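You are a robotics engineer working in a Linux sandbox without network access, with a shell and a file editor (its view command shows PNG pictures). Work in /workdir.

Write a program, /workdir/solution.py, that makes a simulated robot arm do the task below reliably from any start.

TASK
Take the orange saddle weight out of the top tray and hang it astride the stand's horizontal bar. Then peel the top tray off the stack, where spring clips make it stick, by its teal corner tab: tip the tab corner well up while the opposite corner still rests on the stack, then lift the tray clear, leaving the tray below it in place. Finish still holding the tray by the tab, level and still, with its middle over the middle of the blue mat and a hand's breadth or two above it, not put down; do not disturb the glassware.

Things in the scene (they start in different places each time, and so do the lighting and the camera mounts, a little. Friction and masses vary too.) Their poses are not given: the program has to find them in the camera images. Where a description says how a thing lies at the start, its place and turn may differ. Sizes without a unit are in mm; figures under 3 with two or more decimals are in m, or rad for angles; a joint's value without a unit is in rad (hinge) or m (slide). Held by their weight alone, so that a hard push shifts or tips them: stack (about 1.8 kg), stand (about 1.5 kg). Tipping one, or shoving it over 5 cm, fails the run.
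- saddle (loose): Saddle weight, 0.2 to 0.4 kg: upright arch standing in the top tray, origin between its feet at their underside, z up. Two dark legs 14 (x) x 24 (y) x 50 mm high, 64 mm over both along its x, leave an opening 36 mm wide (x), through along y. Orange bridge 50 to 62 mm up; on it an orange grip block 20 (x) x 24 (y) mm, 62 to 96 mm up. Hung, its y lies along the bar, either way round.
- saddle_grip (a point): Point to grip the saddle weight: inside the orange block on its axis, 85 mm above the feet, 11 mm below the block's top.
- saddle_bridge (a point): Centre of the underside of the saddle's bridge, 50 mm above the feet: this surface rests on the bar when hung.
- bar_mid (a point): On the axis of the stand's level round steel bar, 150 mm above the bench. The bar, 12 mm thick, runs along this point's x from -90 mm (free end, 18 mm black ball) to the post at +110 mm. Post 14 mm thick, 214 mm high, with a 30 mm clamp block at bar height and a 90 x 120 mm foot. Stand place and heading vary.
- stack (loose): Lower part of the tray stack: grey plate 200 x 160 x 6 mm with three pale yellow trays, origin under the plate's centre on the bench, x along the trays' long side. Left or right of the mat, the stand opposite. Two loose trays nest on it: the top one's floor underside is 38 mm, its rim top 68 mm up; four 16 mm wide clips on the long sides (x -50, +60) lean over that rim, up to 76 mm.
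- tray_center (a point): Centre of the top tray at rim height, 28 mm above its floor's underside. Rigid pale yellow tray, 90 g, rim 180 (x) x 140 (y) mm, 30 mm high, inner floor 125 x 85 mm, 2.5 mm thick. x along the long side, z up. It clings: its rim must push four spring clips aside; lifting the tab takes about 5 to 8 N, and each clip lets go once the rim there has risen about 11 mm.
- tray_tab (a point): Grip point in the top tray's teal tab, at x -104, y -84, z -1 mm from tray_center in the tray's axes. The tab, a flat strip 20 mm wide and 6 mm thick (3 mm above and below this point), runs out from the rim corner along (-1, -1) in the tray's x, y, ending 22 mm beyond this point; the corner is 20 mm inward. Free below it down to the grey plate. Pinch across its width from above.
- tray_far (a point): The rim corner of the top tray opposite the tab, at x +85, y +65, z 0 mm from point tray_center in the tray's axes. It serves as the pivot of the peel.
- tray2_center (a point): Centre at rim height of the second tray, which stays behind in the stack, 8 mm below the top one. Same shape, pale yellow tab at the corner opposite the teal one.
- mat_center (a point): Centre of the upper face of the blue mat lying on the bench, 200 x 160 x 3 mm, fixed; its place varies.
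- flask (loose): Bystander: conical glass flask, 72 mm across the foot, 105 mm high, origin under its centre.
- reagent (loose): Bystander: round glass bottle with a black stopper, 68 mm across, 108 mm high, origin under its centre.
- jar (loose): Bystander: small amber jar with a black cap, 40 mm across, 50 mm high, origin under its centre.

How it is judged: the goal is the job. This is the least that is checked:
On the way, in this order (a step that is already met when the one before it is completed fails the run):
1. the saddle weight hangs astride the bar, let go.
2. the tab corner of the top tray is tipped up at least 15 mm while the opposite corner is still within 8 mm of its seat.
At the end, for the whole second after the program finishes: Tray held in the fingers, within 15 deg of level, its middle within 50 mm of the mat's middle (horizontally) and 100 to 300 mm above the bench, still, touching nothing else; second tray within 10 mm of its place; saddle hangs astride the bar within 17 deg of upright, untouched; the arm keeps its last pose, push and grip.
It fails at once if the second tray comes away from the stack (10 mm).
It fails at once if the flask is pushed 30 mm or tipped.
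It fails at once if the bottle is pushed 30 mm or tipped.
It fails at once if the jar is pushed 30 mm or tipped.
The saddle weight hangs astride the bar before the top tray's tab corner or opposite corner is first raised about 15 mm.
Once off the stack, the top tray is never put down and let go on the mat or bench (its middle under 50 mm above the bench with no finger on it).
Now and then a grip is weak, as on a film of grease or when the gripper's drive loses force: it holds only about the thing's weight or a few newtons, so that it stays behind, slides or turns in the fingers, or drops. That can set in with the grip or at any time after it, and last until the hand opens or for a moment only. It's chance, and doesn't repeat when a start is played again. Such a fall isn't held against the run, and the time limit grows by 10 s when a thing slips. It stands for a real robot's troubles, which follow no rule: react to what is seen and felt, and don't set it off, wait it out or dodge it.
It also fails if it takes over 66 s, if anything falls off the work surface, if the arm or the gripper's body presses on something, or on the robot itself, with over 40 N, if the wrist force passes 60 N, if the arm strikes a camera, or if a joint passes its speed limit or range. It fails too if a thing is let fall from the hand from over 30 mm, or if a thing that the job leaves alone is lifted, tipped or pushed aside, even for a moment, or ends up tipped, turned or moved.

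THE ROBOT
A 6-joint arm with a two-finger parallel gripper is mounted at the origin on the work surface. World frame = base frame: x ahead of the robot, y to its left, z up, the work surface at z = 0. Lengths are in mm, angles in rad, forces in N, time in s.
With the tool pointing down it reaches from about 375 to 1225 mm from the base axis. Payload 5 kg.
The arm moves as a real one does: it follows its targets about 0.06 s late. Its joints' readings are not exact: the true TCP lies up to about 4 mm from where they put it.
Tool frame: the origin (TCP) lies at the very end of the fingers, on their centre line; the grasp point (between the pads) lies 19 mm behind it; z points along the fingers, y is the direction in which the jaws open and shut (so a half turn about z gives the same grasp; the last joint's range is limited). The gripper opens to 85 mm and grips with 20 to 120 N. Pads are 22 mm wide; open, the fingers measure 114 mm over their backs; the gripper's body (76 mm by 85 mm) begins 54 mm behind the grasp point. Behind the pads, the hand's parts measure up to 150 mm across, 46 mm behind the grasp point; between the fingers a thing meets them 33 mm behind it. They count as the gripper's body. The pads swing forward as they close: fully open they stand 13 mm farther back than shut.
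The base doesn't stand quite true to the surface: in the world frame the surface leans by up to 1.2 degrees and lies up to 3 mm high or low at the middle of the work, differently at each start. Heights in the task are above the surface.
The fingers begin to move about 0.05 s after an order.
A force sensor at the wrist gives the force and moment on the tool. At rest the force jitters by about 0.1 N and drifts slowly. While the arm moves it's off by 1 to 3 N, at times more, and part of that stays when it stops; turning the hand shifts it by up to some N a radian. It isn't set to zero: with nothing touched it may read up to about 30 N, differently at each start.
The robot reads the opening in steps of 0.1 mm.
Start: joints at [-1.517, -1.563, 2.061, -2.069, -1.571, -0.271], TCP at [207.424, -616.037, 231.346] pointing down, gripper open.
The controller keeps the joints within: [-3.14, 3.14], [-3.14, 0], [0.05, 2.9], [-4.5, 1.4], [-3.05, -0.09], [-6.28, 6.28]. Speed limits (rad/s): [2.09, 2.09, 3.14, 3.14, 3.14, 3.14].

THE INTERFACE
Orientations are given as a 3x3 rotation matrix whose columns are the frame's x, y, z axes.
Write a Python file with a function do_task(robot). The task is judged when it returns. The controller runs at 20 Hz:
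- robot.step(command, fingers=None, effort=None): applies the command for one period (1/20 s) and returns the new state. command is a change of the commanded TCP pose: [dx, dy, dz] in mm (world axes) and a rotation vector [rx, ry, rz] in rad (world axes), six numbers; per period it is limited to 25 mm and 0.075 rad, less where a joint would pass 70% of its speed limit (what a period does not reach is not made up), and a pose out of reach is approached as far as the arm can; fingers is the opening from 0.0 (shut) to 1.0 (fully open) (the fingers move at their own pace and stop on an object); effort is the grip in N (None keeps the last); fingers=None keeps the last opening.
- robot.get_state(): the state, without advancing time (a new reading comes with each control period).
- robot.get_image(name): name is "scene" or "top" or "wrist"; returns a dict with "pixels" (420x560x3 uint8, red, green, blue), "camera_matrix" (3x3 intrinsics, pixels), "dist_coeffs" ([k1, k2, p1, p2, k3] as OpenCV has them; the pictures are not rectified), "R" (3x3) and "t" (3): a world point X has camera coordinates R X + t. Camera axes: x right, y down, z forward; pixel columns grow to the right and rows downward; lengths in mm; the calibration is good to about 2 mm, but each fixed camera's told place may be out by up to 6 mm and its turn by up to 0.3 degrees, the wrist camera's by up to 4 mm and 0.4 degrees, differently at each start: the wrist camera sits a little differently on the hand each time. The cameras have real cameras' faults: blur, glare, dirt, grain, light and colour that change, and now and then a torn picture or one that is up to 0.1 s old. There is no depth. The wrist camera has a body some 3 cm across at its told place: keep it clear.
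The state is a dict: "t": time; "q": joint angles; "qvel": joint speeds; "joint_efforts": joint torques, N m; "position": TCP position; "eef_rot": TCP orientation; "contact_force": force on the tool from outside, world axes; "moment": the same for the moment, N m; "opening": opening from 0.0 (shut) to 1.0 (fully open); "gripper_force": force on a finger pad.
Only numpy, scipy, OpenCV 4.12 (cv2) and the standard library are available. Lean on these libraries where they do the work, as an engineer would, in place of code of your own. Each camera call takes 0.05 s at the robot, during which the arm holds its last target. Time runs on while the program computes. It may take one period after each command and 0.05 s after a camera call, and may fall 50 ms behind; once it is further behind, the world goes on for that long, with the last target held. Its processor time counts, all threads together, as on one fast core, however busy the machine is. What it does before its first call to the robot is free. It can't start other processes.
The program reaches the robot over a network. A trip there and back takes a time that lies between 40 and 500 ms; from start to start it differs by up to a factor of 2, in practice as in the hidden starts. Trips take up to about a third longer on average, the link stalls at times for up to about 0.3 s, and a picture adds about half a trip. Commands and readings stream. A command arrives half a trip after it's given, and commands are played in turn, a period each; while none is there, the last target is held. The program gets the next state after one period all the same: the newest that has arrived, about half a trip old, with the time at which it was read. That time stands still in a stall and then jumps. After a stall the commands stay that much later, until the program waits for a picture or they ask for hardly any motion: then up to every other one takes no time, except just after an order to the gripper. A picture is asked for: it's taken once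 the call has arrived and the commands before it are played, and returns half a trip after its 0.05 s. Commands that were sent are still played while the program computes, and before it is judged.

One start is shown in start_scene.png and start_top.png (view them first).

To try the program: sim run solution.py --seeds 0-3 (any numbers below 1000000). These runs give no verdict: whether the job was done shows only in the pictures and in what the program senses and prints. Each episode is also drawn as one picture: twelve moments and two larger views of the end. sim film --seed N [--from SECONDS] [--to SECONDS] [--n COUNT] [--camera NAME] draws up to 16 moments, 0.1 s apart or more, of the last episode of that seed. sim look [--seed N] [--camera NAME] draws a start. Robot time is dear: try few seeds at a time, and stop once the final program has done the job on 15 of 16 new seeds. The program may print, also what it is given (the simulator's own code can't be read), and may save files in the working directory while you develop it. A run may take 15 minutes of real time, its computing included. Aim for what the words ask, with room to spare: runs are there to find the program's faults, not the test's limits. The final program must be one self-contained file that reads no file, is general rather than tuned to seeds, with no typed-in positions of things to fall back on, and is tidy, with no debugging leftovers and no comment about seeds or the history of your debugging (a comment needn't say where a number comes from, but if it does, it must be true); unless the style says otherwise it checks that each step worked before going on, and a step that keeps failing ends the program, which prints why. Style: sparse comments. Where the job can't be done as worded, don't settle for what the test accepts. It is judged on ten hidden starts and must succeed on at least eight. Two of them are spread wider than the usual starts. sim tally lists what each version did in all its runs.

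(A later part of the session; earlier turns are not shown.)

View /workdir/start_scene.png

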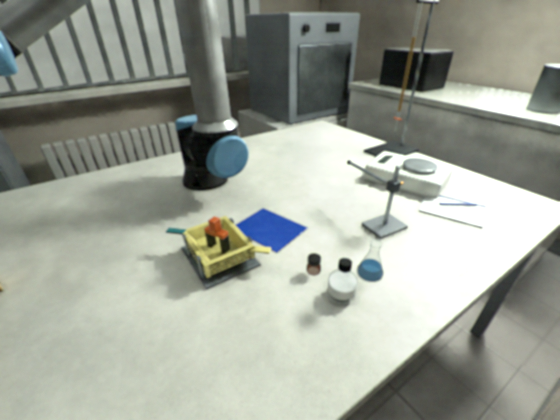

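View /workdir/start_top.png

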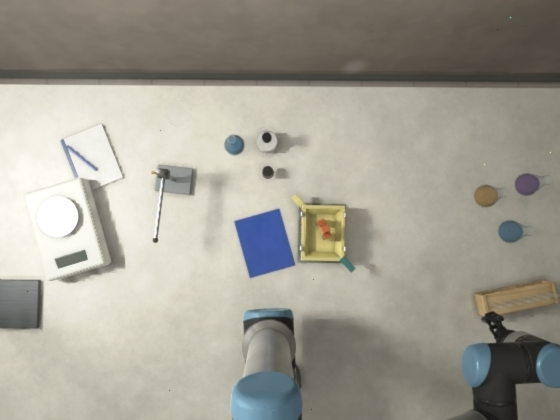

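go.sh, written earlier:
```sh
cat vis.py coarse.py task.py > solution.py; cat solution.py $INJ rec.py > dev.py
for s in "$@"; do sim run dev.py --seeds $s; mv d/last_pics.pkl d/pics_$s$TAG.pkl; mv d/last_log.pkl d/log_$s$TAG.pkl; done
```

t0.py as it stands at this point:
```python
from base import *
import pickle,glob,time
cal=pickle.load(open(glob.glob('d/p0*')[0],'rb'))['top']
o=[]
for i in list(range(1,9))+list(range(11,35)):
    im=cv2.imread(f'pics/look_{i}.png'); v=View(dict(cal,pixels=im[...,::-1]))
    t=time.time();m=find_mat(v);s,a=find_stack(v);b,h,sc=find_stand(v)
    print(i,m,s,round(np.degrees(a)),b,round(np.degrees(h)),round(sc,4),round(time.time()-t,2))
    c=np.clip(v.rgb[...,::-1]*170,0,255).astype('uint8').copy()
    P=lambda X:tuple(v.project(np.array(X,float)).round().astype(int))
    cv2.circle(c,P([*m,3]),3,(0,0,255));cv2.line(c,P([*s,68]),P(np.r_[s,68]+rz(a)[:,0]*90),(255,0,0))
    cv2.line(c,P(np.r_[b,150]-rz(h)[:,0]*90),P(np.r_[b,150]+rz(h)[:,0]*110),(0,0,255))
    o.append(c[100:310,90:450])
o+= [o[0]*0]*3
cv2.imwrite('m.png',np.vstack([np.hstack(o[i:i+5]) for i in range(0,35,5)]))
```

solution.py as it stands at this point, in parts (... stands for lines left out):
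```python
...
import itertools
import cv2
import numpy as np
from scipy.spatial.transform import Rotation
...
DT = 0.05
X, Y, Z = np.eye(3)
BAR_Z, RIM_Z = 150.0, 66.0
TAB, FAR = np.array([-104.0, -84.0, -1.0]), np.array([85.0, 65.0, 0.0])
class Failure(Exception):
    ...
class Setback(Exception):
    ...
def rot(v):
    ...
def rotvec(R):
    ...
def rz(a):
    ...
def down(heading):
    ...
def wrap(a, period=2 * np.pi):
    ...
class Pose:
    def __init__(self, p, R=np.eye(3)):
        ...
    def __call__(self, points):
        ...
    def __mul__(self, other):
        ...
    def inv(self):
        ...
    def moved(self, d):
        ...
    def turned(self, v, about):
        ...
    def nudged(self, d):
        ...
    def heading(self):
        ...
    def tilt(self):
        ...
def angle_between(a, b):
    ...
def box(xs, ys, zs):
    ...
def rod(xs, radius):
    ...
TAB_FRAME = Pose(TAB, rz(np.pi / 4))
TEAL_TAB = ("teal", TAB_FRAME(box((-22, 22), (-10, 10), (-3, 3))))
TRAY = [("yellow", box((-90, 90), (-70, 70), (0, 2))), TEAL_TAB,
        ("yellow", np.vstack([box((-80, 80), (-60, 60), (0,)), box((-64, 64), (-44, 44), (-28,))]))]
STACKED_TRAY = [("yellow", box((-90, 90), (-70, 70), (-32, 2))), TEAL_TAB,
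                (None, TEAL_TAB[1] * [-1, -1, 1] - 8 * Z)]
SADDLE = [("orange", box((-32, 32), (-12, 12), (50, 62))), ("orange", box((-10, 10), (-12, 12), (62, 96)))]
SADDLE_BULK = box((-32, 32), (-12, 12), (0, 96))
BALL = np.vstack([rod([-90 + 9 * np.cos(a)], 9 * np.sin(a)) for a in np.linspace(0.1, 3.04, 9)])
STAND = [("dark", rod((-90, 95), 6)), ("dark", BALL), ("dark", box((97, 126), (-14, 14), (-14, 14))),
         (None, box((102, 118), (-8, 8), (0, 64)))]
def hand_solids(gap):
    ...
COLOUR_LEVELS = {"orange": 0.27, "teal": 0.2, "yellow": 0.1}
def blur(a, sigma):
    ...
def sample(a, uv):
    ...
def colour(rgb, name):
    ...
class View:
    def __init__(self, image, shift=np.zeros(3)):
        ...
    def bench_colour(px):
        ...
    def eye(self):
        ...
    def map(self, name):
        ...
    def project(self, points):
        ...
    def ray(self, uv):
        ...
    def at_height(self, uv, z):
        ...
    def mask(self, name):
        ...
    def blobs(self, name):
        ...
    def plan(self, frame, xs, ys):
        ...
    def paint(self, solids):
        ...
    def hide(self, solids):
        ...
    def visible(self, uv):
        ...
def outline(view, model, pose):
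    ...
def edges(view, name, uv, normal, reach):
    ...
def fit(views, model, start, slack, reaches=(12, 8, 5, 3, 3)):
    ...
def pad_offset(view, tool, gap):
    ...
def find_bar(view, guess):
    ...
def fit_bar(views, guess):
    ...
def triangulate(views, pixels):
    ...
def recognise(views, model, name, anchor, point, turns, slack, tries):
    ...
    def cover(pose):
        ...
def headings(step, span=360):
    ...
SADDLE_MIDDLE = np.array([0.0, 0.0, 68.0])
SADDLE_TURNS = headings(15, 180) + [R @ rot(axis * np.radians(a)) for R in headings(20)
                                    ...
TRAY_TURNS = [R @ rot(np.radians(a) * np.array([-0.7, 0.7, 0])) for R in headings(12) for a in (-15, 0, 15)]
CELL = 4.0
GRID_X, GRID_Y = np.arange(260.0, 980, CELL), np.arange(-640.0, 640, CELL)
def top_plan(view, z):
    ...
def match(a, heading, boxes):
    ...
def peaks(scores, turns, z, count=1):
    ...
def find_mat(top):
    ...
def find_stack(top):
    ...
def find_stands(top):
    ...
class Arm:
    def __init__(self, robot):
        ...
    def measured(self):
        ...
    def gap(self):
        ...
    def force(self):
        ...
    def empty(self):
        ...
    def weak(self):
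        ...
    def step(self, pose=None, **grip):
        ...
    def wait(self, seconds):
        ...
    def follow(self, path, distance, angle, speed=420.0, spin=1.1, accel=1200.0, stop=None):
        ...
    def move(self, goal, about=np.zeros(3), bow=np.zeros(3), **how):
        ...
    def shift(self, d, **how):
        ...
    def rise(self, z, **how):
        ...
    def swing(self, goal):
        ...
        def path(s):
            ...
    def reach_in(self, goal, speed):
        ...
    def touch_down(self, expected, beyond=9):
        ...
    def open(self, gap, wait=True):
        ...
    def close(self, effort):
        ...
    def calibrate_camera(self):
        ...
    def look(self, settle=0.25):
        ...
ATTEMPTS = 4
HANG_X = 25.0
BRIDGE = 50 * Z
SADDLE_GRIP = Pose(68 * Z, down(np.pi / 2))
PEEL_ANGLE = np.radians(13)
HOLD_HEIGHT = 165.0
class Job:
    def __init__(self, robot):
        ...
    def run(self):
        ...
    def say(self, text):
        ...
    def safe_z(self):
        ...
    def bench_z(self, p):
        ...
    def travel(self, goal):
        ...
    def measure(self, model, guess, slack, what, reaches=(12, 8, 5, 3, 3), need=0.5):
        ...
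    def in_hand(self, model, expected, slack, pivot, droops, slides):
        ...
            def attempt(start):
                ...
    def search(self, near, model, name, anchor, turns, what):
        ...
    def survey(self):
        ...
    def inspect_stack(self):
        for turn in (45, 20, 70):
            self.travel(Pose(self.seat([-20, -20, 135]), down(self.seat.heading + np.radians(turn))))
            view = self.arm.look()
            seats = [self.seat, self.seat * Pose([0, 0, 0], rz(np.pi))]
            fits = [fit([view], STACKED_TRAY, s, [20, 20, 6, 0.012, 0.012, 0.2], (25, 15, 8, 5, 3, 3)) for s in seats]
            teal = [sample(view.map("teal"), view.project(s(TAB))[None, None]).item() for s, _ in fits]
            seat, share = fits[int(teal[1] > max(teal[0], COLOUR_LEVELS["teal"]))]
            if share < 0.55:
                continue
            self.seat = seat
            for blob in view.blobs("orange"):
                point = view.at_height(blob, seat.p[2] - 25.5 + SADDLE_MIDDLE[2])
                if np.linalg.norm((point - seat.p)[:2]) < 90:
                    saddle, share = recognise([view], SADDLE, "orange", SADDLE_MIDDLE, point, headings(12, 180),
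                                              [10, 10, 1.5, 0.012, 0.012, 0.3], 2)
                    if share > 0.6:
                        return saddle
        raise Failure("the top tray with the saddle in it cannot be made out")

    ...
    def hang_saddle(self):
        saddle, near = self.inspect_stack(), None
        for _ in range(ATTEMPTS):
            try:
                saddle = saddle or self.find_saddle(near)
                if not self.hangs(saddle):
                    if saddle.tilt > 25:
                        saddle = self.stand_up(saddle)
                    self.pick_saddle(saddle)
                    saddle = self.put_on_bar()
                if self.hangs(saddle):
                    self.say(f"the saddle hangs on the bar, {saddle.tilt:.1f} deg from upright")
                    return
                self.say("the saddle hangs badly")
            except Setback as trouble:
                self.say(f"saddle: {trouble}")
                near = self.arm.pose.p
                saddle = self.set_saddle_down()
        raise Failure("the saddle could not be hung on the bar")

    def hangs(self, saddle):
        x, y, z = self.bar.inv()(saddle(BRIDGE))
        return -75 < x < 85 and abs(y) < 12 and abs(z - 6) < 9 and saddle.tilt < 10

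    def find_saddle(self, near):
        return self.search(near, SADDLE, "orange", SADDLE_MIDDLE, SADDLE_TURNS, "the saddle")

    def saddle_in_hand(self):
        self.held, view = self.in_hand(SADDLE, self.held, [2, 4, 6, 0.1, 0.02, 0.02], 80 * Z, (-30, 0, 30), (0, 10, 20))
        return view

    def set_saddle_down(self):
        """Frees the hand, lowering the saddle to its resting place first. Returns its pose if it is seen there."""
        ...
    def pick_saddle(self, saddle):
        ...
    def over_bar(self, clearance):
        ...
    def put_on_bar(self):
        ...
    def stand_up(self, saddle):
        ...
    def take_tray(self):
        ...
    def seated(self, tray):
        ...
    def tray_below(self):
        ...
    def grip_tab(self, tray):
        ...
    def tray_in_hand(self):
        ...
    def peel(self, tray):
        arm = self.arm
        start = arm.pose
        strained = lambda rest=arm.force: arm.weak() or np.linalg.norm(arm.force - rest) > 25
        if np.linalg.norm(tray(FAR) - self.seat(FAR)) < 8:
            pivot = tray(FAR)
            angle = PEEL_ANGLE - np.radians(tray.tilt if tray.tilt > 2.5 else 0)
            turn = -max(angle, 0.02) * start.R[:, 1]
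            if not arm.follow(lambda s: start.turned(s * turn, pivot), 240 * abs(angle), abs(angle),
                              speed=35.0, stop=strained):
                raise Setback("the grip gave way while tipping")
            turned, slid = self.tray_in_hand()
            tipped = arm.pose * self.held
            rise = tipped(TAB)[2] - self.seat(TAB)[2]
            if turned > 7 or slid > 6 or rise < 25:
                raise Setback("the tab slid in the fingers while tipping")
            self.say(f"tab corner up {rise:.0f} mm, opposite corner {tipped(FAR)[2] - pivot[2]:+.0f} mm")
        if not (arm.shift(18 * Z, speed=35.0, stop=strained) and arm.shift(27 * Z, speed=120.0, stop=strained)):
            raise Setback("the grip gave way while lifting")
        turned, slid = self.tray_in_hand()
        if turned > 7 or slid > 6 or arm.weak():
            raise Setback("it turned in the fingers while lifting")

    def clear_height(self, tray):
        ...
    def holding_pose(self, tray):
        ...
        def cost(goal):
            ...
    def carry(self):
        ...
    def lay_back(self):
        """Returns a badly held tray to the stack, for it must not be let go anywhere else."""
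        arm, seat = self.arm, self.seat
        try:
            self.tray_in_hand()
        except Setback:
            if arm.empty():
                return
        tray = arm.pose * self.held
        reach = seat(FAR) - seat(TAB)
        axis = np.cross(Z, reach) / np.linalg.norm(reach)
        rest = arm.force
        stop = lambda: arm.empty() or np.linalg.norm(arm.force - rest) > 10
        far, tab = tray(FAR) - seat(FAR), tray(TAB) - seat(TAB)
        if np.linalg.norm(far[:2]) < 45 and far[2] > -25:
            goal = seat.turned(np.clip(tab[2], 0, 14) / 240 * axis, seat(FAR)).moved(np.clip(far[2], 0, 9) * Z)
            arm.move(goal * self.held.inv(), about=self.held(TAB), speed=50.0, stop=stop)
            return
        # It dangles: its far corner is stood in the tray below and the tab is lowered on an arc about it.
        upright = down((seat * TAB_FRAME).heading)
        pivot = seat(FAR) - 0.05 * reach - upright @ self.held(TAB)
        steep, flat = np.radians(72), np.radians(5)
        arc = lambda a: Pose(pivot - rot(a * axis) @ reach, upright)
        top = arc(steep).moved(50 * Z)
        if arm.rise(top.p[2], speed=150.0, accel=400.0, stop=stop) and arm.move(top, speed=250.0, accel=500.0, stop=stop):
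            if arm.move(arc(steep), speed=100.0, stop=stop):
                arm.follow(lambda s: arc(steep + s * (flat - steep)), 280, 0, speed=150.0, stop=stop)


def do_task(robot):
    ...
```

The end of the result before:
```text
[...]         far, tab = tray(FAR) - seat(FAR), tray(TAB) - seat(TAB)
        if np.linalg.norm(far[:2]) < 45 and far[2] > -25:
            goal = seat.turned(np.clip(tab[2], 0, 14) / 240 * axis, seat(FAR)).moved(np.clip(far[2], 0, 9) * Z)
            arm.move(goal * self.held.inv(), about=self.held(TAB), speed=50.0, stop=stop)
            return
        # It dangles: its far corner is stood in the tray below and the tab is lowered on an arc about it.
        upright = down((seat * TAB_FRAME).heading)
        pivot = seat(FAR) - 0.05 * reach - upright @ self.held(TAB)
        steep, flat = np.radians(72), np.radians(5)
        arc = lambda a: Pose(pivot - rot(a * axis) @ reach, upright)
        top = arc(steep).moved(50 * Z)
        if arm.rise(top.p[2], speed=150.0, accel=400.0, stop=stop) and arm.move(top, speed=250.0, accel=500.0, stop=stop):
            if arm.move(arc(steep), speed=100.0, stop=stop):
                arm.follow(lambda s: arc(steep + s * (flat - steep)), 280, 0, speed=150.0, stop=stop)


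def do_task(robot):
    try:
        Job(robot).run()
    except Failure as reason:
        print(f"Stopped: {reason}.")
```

```bash
cd /workdir; python3 - <<'E'
s=open('task.py').read()
def rep(a,b):
    global s
    assert s.count(a)==1,(a,s.count(a))
    s=s.replace(a,b)
rep('''        if arm.rise(top.p[2], speed=150.0, accel=400.0, stop=stop) and arm.move(top, speed=250.0, accel=500.0, stop=stop):
            if arm.move(arc(steep), speed=100.0, stop=stop):
                arm.follow(''','''        if (arm.rise(top.p[2], speed=150.0, accel=400.0, stop=stop)
                and arm.move(top, speed=250.0, accel=500.0, stop=stop)
                and arm.move(arc(steep), speed=100.0, stop=stop)):
            arm.follow(''')
rep('''        start = arm.pose
        strained = lambda rest=arm.force: ''','''        start, rest = arm.pose, arm.force
        strained = lambda: ''')
rep('''    def find_saddle(self, near):
        return self.search(near, SADDLE, "orange", SADDLE_MIDDLE, SADDLE_TURNS, "the saddle")

''','')
rep("self.find_saddle(near)",'self.search(near, SADDLE, "orange", SADDLE_MIDDLE, SADDLE_TURNS, "the saddle")')
open('task.py','w').write(s)
E
cat vis.py coarse.py task.py > solution.py; awk 'length>120' solution.py; mkdir -p lk; for s in $(seq 200 247); do f=$(sim look --seed $s --camera top | awk '{print $2}'); cp $f lk/$s.png; done
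cat > t6.py <<'E'
from solution import *
import pickle,glob
cal=pickle.load(open(glob.glob('d/p0*')[0],'rb'))['top']
o=[]
for f in sorted(glob.glob('lk/*.png'))+[f'pics/look_{i}.png' for i in (8,12,23,24,31,32)]:
    v=View(dict(cal,pixels=cv2.imread(f)[...,::-1]))
    (m,a),(s,b),st=find_mat(v),find_stack(v),find_stands(v)[0]
    c=np.clip(v.rgb[...,::-1]*190,0,255).astype('uint8').copy()
    P=lambda X:tuple(v.project(np.array(X,float)).round().astype(int))
    cv2.circle(c,P(m.p),3,(0,0,255));cv2.line(c,P(s.p),P(s(TAB)),(255,0,0));cv2.line(c,P(st(-90*X)),P(st(110*X)),(0,0,255))
    c=c[110:300,115:435].copy();cv2.putText(c,f'{f[-7:-4]} {a:.2f} {b:.2f}',(2,185),0,.45,(0,0,0));o.append(c)
cv2.imwrite('m.png',np.vstack([np.hstack(o[i:i+6]) for i in range(0,54,6)]))
E
python3 t6.py
```

View /workdir/m.png

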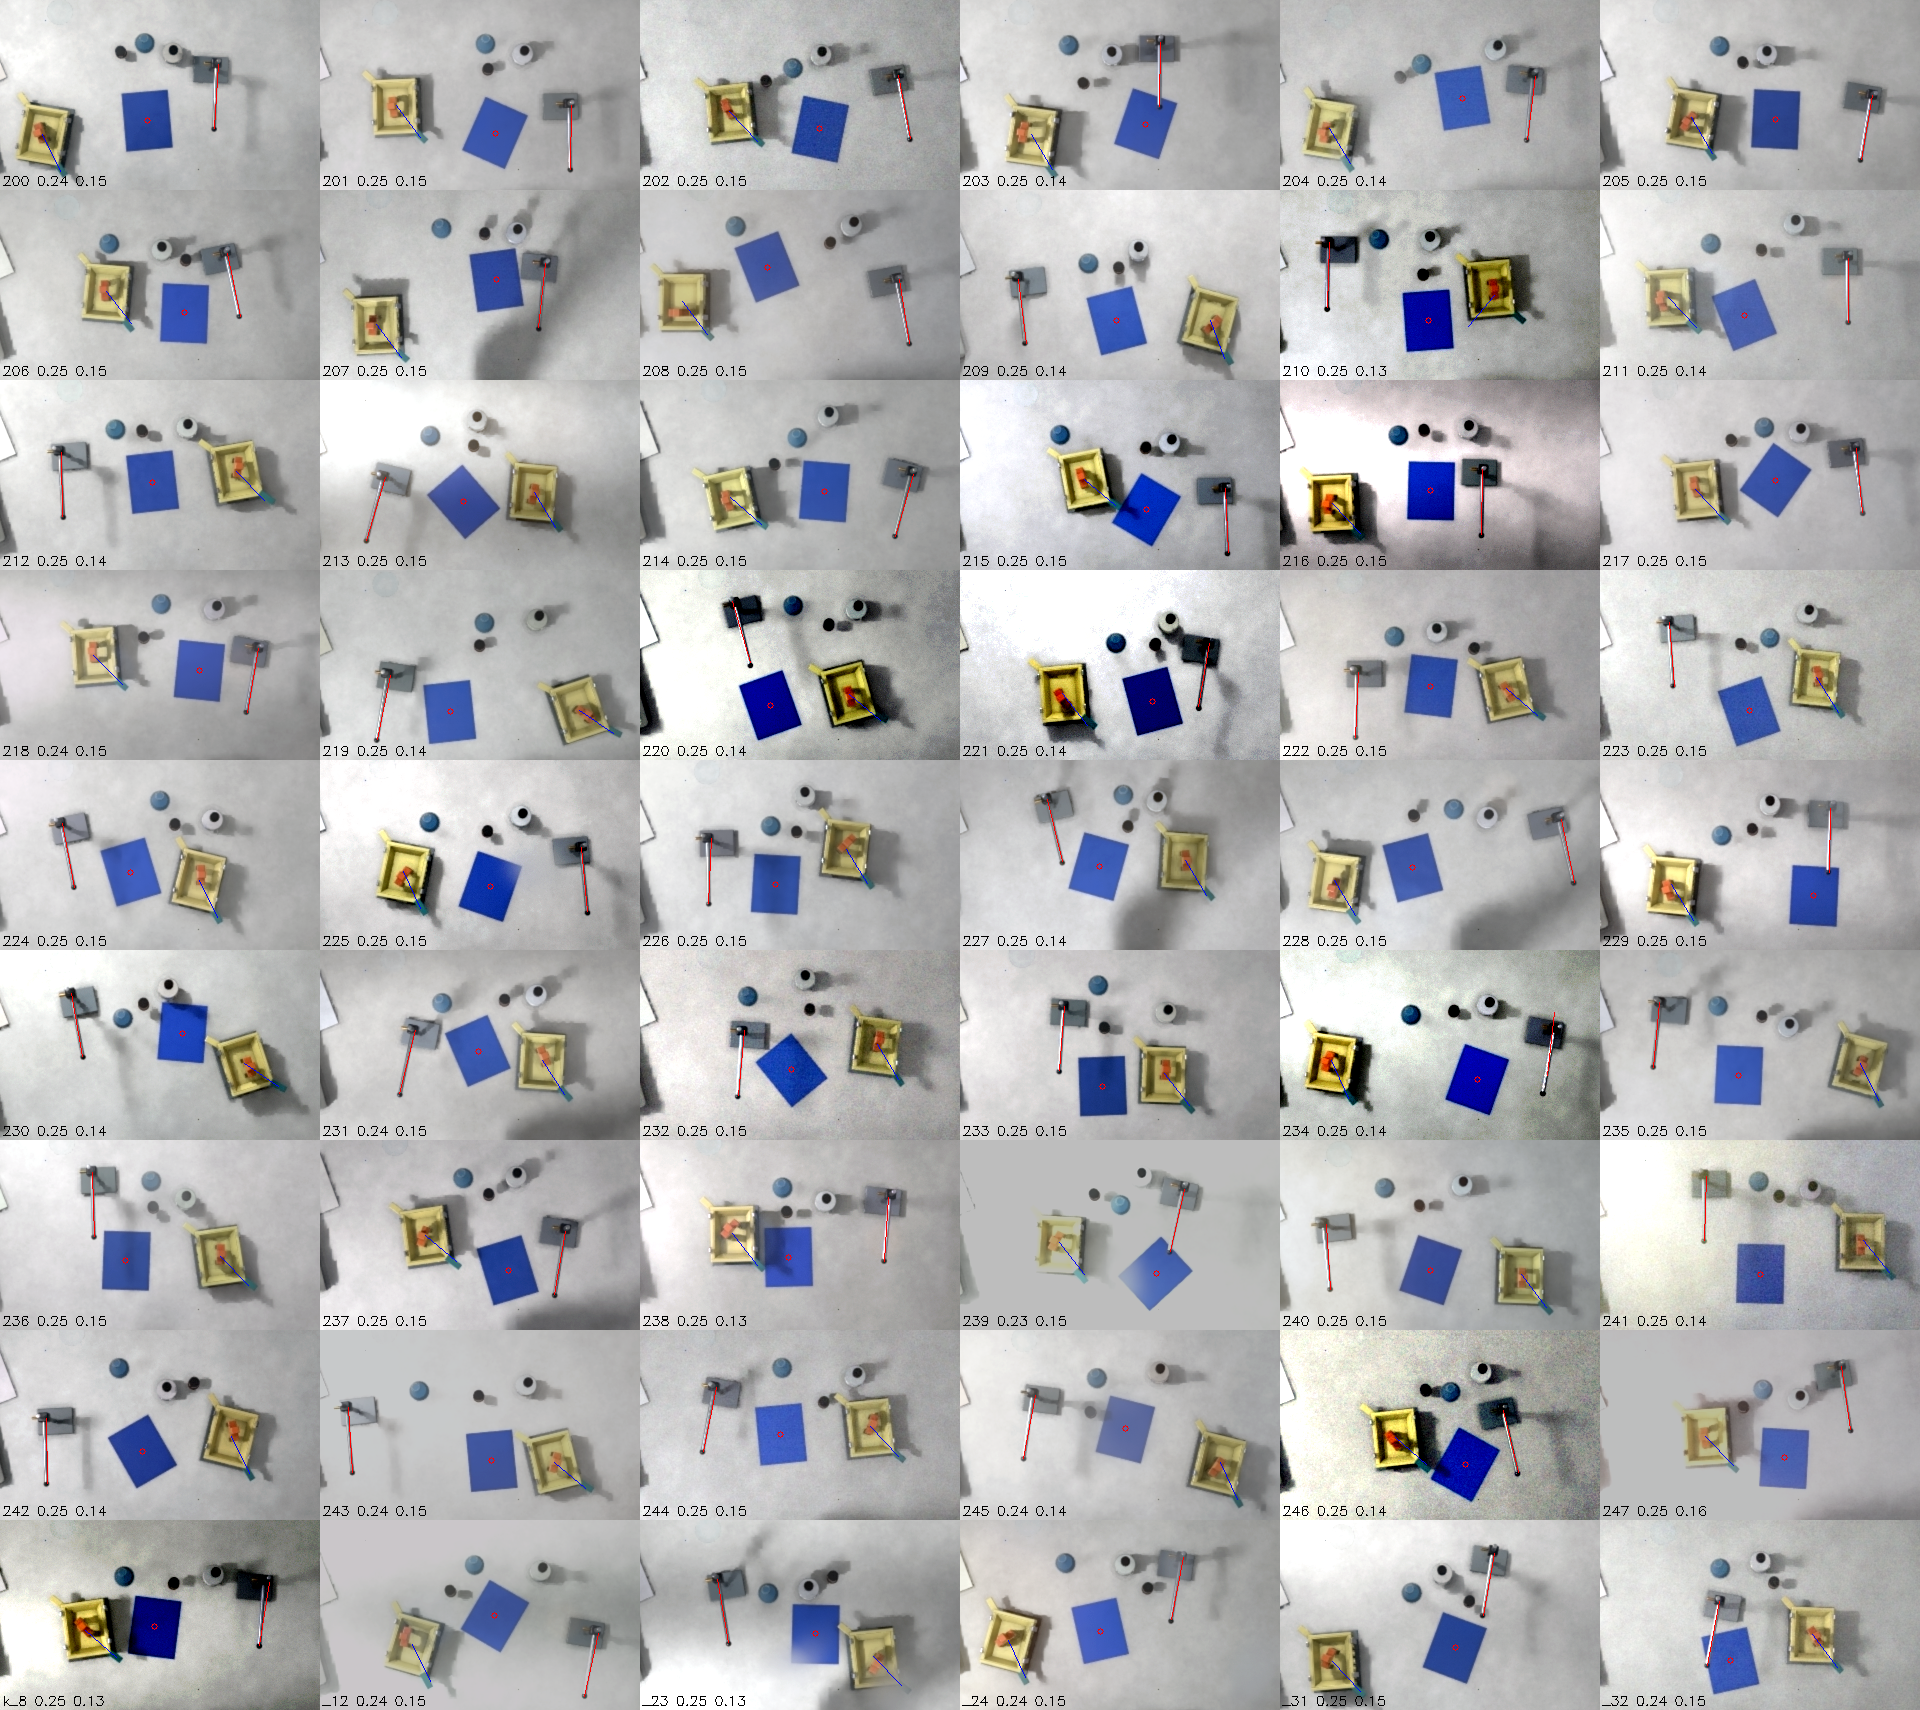

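```bash
cd /workdir; python3 - <<'E'
s=open('task.py').read()
i=s.index("        for turn in (45, 20, 70):");j=s.index('            for blob in view.blobs("orange"):')
s=s[:i]+'''        for turn in (45, 35, 20, 70):
            self.travel(Pose(self.seat([-20, -20, 135]), down(self.seat.heading + np.radians(turn))))
            view = self.arm.look()
            teal = lambda s: sample(view.mask("teal"), view.project(s(TAB))[None, None]).item()
            fits = [fit([view], STACKED_TRAY, self.seat * Pose([0, 0, 0], R), [20, 20, 6, 0.012, 0.012, 0.2],
                        (25, 15, 8, 5, 3, 3)) for R in headings(90)]
            seat, share = max(fits, key=lambda f: f[1] + 0.2 * teal(f[0]))
            if share < 0.55:
                continue
            seat, self.seat = self.seat, seat
            if angle_between(seat, self.seat) > 45:
                continue
'''+s[j:]
s=s.replace('''point = view.at_height(blob, seat.p[2] - 25.5 + SADDLE_MIDDLE[2])
                if np.linalg.norm((point - seat.p)[:2]) < 90:''','''point = view.at_height(blob, self.seat.p[2] - 25.5 + SADDLE_MIDDLE[2])
                if np.linalg.norm((point - self.seat.p)[:2]) < 90:''')
s=s.replace('''            seat, self.seat = self.seat, seat
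            if angle_between(seat, self.seat) > 45:
''','''            misjudged, self.seat = angle_between(seat, self.seat) > 45, seat
            if misjudged:
''')
open('task.py','w').write(s)
E
bash go.sh 210 215 239 220
```

```text
seed 210: ran (31.61 s, 0.67 s of it while the program computed)
  peaks (forces smoothed over 0.04 s; joint_speed as a share of its limit): {'wrist_N': 5.52, 'joint_speed': 0.58}
  printed:
          fit dark 1 [ 204.3 -614.5  230.1] [ 146.2 -105.     0. ] 1.0
          fit dark 1 [ 204.3 -614.5  230.1] [ 146.2 -105.     0. ] 1.0
          fit dark 1 [ 204.3 -614.5  230.1] [ 146.2 -105.     0. ] 1.0
          fit dark 2 [616.3 341.8 149.4] [ 0.  -0.  -0.4] 0.89
          fit dark 2 [616.3 341.8 149.4] [ 0.   0.  -0.4] 0.89
          fit dark 2 [616.3 341.8 149.5] [ 0.   0.  -0.4] 0.88
          fit dark 2 [616.3 341.8 149.5] [ 0.   0.  -0.4] 0.89
          fit dark 2 [616.3 341.8 149.6] [ 0.   0.  -0.4] 0.89
          fit dark 2 [616.2 341.8 149.6] [ 0.  -0.  -0.4] 0.89
          fit dark 2 [616.3 341.8 149.7] [ 0.  -0.  -0.4] 0.89
          fit yellow 1 [ 584.7 -168.    68.9] [ 0.1 -0.3  4.8] 0.94
          fit yellow 1 [ 532.8 -178.8   -5. ] [ 0.4 -0.4 94.4] 0.53
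          fit yellow 1 [ 584.8 -168.    69. ] [   0.2   -0.2 -175.2] 0.81
          fit yellow 1 [ 532.7 -178.8   -5.2] [  0.4   0.4 -85.5] 0.53
          fit orange 1 [ 579.8 -173.8  111.5] [ 0.1 -0.1  7. ] 1.0
          fit orange 1 [ 579.8 -173.8  111.5] [ 0.1 -0.1  7. ] 1.0
          fit orange 1 [ 580.  -173.9   43.5] [ 0.3 -0.   6.9] 1.0
          fit orange 1 [ 579.8 -175.5  141.9] [1.  0.1 6.9] 1.0
          fit orange 1 [640.4 341.8 256.6] [  0.   -0.1 -90.2] 1.0
          fit dark 1 [616.8 341.1 149.4] [ 0.   0.  -0.4] 0.73
          fit orange 1 [641.4 340.9 195.8] [  0.4  -0.5 -89.9] 1.0
          fit dark 1 [617.2 340.7 149.5] [ 0.   0.  -0.5] 0.77
          fit orange 1 [643.6 341.2 102.5] [  1.4  -0.5 -90.2] 0.99
     19.8 s  the saddle hangs on the bar, 1.3 deg from upright
          fit yellow 1 [ 584.  -167.5   69.4] [ 0.3 -0.3  4.7] 0.91
          fit yellow 1 [ 490.3 -256.4  120.6] [-9.5  7.9  4.4] 0.92
     26.8 s  tab corner up 53 mm, opposite corner +1 mm
          fit yellow 1 [ 490.2 -256.   165.7] [-9.4  9.1  4.5] 0.92
          fit yellow 1 [385.3 -66.9 164.8] [0.3 0.6 3.6] 0.92
     30.3 s  holding the tray 164 mm above the mat, 0.7 deg from level
seed 210 drawn, picture: /workdir/pics/film_21_210.png
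1 run
seed 215: ran (33.93 s, 0.68 s of it while the program computed)
  peaks (forces smoothed over 0.04 s; joint_speed as a share of its limit): {'wrist_N': 5.59, 'joint_speed': 0.36}
  printed:
          fit dark 1 [ 207.6 -617.   229.1] [ 146.2 -105.     0. ] 1.0
          fit dark 1 [ 207.6 -617.   229.2] [ 146.2 -105.     0. ] 1.0
          fit dark 1 [ 207.6 -617.   229.2] [ 146.2 -105.     0. ] 1.0
          fit dark 2 [ 452.8 -335.6  139.5] [-0.   0.   3.1] 0.62
          fit dark 2 [ 454.1 -334.1  151.3] [-0.   0.5  2.8] 0.72
          fit dark 2 [ 460.2 -333.4  156.1] [-0.   0.5  3. ] 0.84
          fit dark 2 [ 460.2 -333.4  156.2] [-0.   0.4  3. ] 0.83
          fit dark 2 [ 460.2 -333.4  156.2] [-0.   0.4  3. ] 0.83
          fit dark 2 [ 460.2 -333.4  156.3] [-0.   0.4  3. ] 0.84
          fit dark 2 [ 460.2 -333.4  156.3] [-0.   0.4  3. ] 0.83
          fit yellow 1 [598.1 114.2  67.7] [ 0.1  0.3 12.9] 0.94
          fit yellow 1 [609.   96.1  69.8] [ -0.    0.2 102.6] 0.32
          fit yellow 1 [598.  114.3  67.8] [  -0.5   -0.4 -167.3] 0.77
          fit yellow 1 [618.7  94.9  89.1] [ -0.2   0.1 -77.3] 0.32
          fit orange 1 [599.1 120.5 109.5] [ 0.1  0.1 19.2] 1.0
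          fit orange 1 [599.  120.5 109.5] [ 0.1  0.1 19.1] 1.0
          fit orange 1 [599.7 120.   41.4] [-0.2  0.6 19.8] 1.0
     10.4 s  saddle: the grip is weak
          fit orange 1 [600.4 120.7 140.3] [-1.   0.6 19.8] 1.0
          fit orange 1 [599.3 119.3  41.6] [-0.3  1.1 20.2] 1.0
          fit orange 1 [599.2 119.   41.6] [-0.5  1.1 20.3] 1.0
          fit orange 1 [600.8 120.2 140.8] [-0.7  1.1 20.1] 1.0
          fit orange 1 [ 485.3 -331.9  262.5] [ -0.2   0.1 -87.5] 1.0
          fit dark 1 [ 461.2 -333.9  156.2] [-0.   0.5  2.3] 0.75
          fit orange 1 [ 486.4 -332.7  202.8] [ -0.5   0.2 -88.3] 1.0
          fit dark 1 [ 462.  -334.7  156.2] [-0.   0.4  2.8] 0.69
          fit orange 1 [ 487.2 -333.2  110.5] [ -0.3  -0.2 -87.3] 1.0
     22.8 s  the saddle hangs on the bar, 0.3 deg from upright
          fit yellow 1 [598.3 115.4  67.5] [ 0.1  0.2 12.9] 0.9
          fit yellow 1 [519.2  14.4 119.3] [-12.5   5.1  13.7] 0.89
     29.0 s  tab corner up 52 mm, opposite corner +1 mm
          fit yellow 1 [518.7  14.  163.6] [-13.3   5.9  14.1] 0.91
          fit yellow 1 [ 422.2 -201.7  167.7] [ 0.4  1.  13.4] 0.91
     32.6 s  holding the tray 164 mm above the mat, 1.0 deg from level
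seed 215 drawn, picture: /workdir/pics/film_22_215.png
1 run
seed 239: ran (34.84 s, 0.64 s of it while the program computed)
  peaks (forces smoothed over 0.04 s; joint_speed as a share of its limit): {'wrist_N': 5.61, 'joint_speed': 0.41}
  printed:
          fit dark 1 [ 207.  -613.8  232.3] [ 146.2 -105.     0. ] 1.0
          fit dark 1 [ 207.  -613.8  232.4] [ 146.2 -105.     0. ] 1.0
          fit dark 1 [ 207.  -613.8  232.4] [ 146.2 -105.     0. ] 1.0
          fit dark 2 [ 602.8 -154.6  143.7] [  0.    0.1 -12. ] 0.62
          fit dark 2 [ 603.  -154.6  144. ] [  0.    0.1 -12. ] 0.62
          fit dark 2 [ 608.  -154.5  154. ] [  0.    0.2 -12. ] 0.74
          fit dark 2 [ 610.9 -154.9  157.6] [ -0.   -0.  -11.7] 0.83
          fit dark 2 [ 611.  -154.9  157.8] [ -0.   -0.  -11.7] 0.84
          fit dark 2 [ 611.  -154.9  157.9] [ -0.   -0.1 -11.7] 0.84
          fit dark 2 [ 611.  -154.9  157.9] [ -0.   -0.1 -11.7] 0.84
          fit yellow 1 [548.1 216.4  66.2] [-0.  -0.5 -2.5] 0.94
          fit yellow 1 [560.1 184.3 120.6] [ 1.9  0.4 89.8] 0.28
          fit yellow 1 [548.1 216.4  66.2] [ -0.5   0.3 177.7] 0.74
          fit yellow 1 [563.6 190.1  92.3] [  0.3   0.5 -92. ] 0.3
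          fit orange 1 [556.1 218.5 108.2] [ -0.2   0.2 152.3] 0.97
          fit orange 1 [556.1 218.5 108.1] [ -0.2   0.2 152.2] 0.97
          fit orange 1 [557.4 218.   40.3] [  0.   -0.6 -27.6] 1.0
          fit orange 1 [556.2 217.9 132.7] [ -0.9  -0.5 -27.4] 1.0
     10.1 s  saddle: it slides in the fingers
          fit orange 1 [556.1 217.8 132.4] [ -0.8  -0.5 -27.4] 1.0
          fit orange 1 [557.9 219.   40.3] [  0.1  -1.1 -27.7] 1.0
          fit orange 1 [558.  219.2  40.4] [  0.2  -1.1 -27.7] 1.0
          fit orange 1 [555.7 219.  139.4] [ -0.7  -0.8 -27.2] 0.99
          fit orange 1 [ 635.2 -159.6  264.7] [  -0.    -0.3 -101.4] 1.0
          fit dark 1 [ 611.2 -155.4  157.7] [  0.   -0.  -12.3] 0.89
          fit orange 1 [ 635.2 -160.3  204.2] [   0.3   -1.  -102.1] 1.0
          fit dark 1 [ 611.2 -156.3  157.8] [  0.   -0.  -11.9] 0.8
          fit orange 1 [ 637.7 -161.2  111.4] [   2.    -1.7 -101.3] 1.0
     23.2 s  the saddle hangs on the bar, 2.3 deg from upright
          fit yellow 1 [546.8 217.4  65.1] [-0.  -0.6 -2.4] 0.87
          fit yellow 1 [442.3 141.  115. ] [-9.9  7.  -2.4] 0.84
     29.5 s  tab corner up 51 mm, opposite corner +2 mm
          fit yellow 1 [442.4 141.3 160.9] [-10.1   9.3  -2.4] 0.86
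          fit yellow 1 [ 351.3 -189.7  213.7] [ 0.7  1.1 -3.3] 0.88
     33.5 s  holding the tray 207 mm above the mat, 1.3 deg from level
seed 239 drawn, picture: /workdir/pics/film_23_239.png
1 run
seed 220: ran (30.75 s, 0.65 s of it while the program computed)
  peaks (forces smoothed over 0.04 s; joint_speed as a share of its limit): {'wrist_N': 7.38, 'joint_speed': 0.54}
  printed:
          fit dark 1 [ 210.2 -616.1  229.4] [ 146.2 -105.     0. ] 1.0
          fit dark 1 [ 210.2 -616.   229.4] [ 146.2 -105.     0. ] 1.0
          fit dark 1 [ 210.2 -616.1  229.4] [ 146.2 -105.     0. ] 1.0
          fit dark 2 [653.9 190.1 141.7] [-0.   0.  13.9] 0.52
          fit dark 2 [659.7 193.7 154.4] [ 0.  -0.1 13.8] 0.8
          fit dark 2 [661.9 194.4 155.8] [ 0.1 -0.5 14.1] 0.87
          fit dark 2 [661.8 194.4 155.8] [ 0.1 -0.5 14.1] 0.88
          fit dark 2 [661.9 194.4 155.8] [ 0.1 -0.5 14.1] 0.87
          fit dark 2 [661.8 194.4 155.9] [ 0.1 -0.5 14.1] 0.88
          fit dark 2 [661.8 194.4 155.9] [ 0.1 -0.5 14.1] 0.88
          fit yellow 1 [ 485.6 -137.4   61.5] [ 0.6 -0.4 14.7] 0.9
          fit yellow 1 [ 514.  -143.5   24.4] [  0.   -0.3 104.5] 0.35
          fit yellow 1 [ 485.7 -137.3   61.5] [   0.3    0.3 -165.3] 0.76
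          fit yellow 1 [ 518.1 -134.9  -14.6] [  0.5   0.4 -75.4] 0.53
          fit orange 1 [ 473.8 -140.3  103.4] [ 0.5 -0.2 14.7] 1.0
          fit orange 1 [ 473.8 -140.3  103.4] [ 0.5 -0.2 14.8] 1.0
          fit orange 1 [ 474.6 -139.1   35.8] [ 1.  -0.4 14.8] 1.0
          fit orange 1 [ 474.4 -141.7  134.4] [ 2.  -0.1 15.1] 1.0
          fit orange 1 [685.3 200.5 263.6] [ -1.2   1.  -76.1] 1.0
          fit dark 1 [661.9 194.1 155.9] [ 0.1 -0.5 14. ] 0.78
          fit orange 1 [686.4 200.2 202.6] [ -1.2   0.9 -76.6] 0.99
          fit dark 1 [661.9 193.8 155.9] [ 0.1 -0.5 13.7] 0.66
          fit orange 1 [687.9 201.2 109.1] [  2.   -0.3 -75.6] 1.0
     18.9 s  the saddle hangs on the bar, 1.9 deg from upright
          fit yellow 1 [ 485.1 -137.5   61.5] [ 0.8 -0.5 14.7] 0.9
          fit yellow 1 [ 408.  -242.3  109.8] [-10.    4.5  14.8] 0.92
     25.8 s  tab corner up 51 mm, opposite corner +4 mm
          fit yellow 1 [ 407.7 -242.3  154.5] [-10.3   6.   15. ] 0.9
          fit yellow 1 [392.2   8.6 165.8] [-0.4  0.  24.7] 0.91
     29.4 s  holding the tray 165 mm above the mat, 0.4 deg from level
seed 220 drawn, picture: /workdir/pics/film_24_220.png
1 run
```

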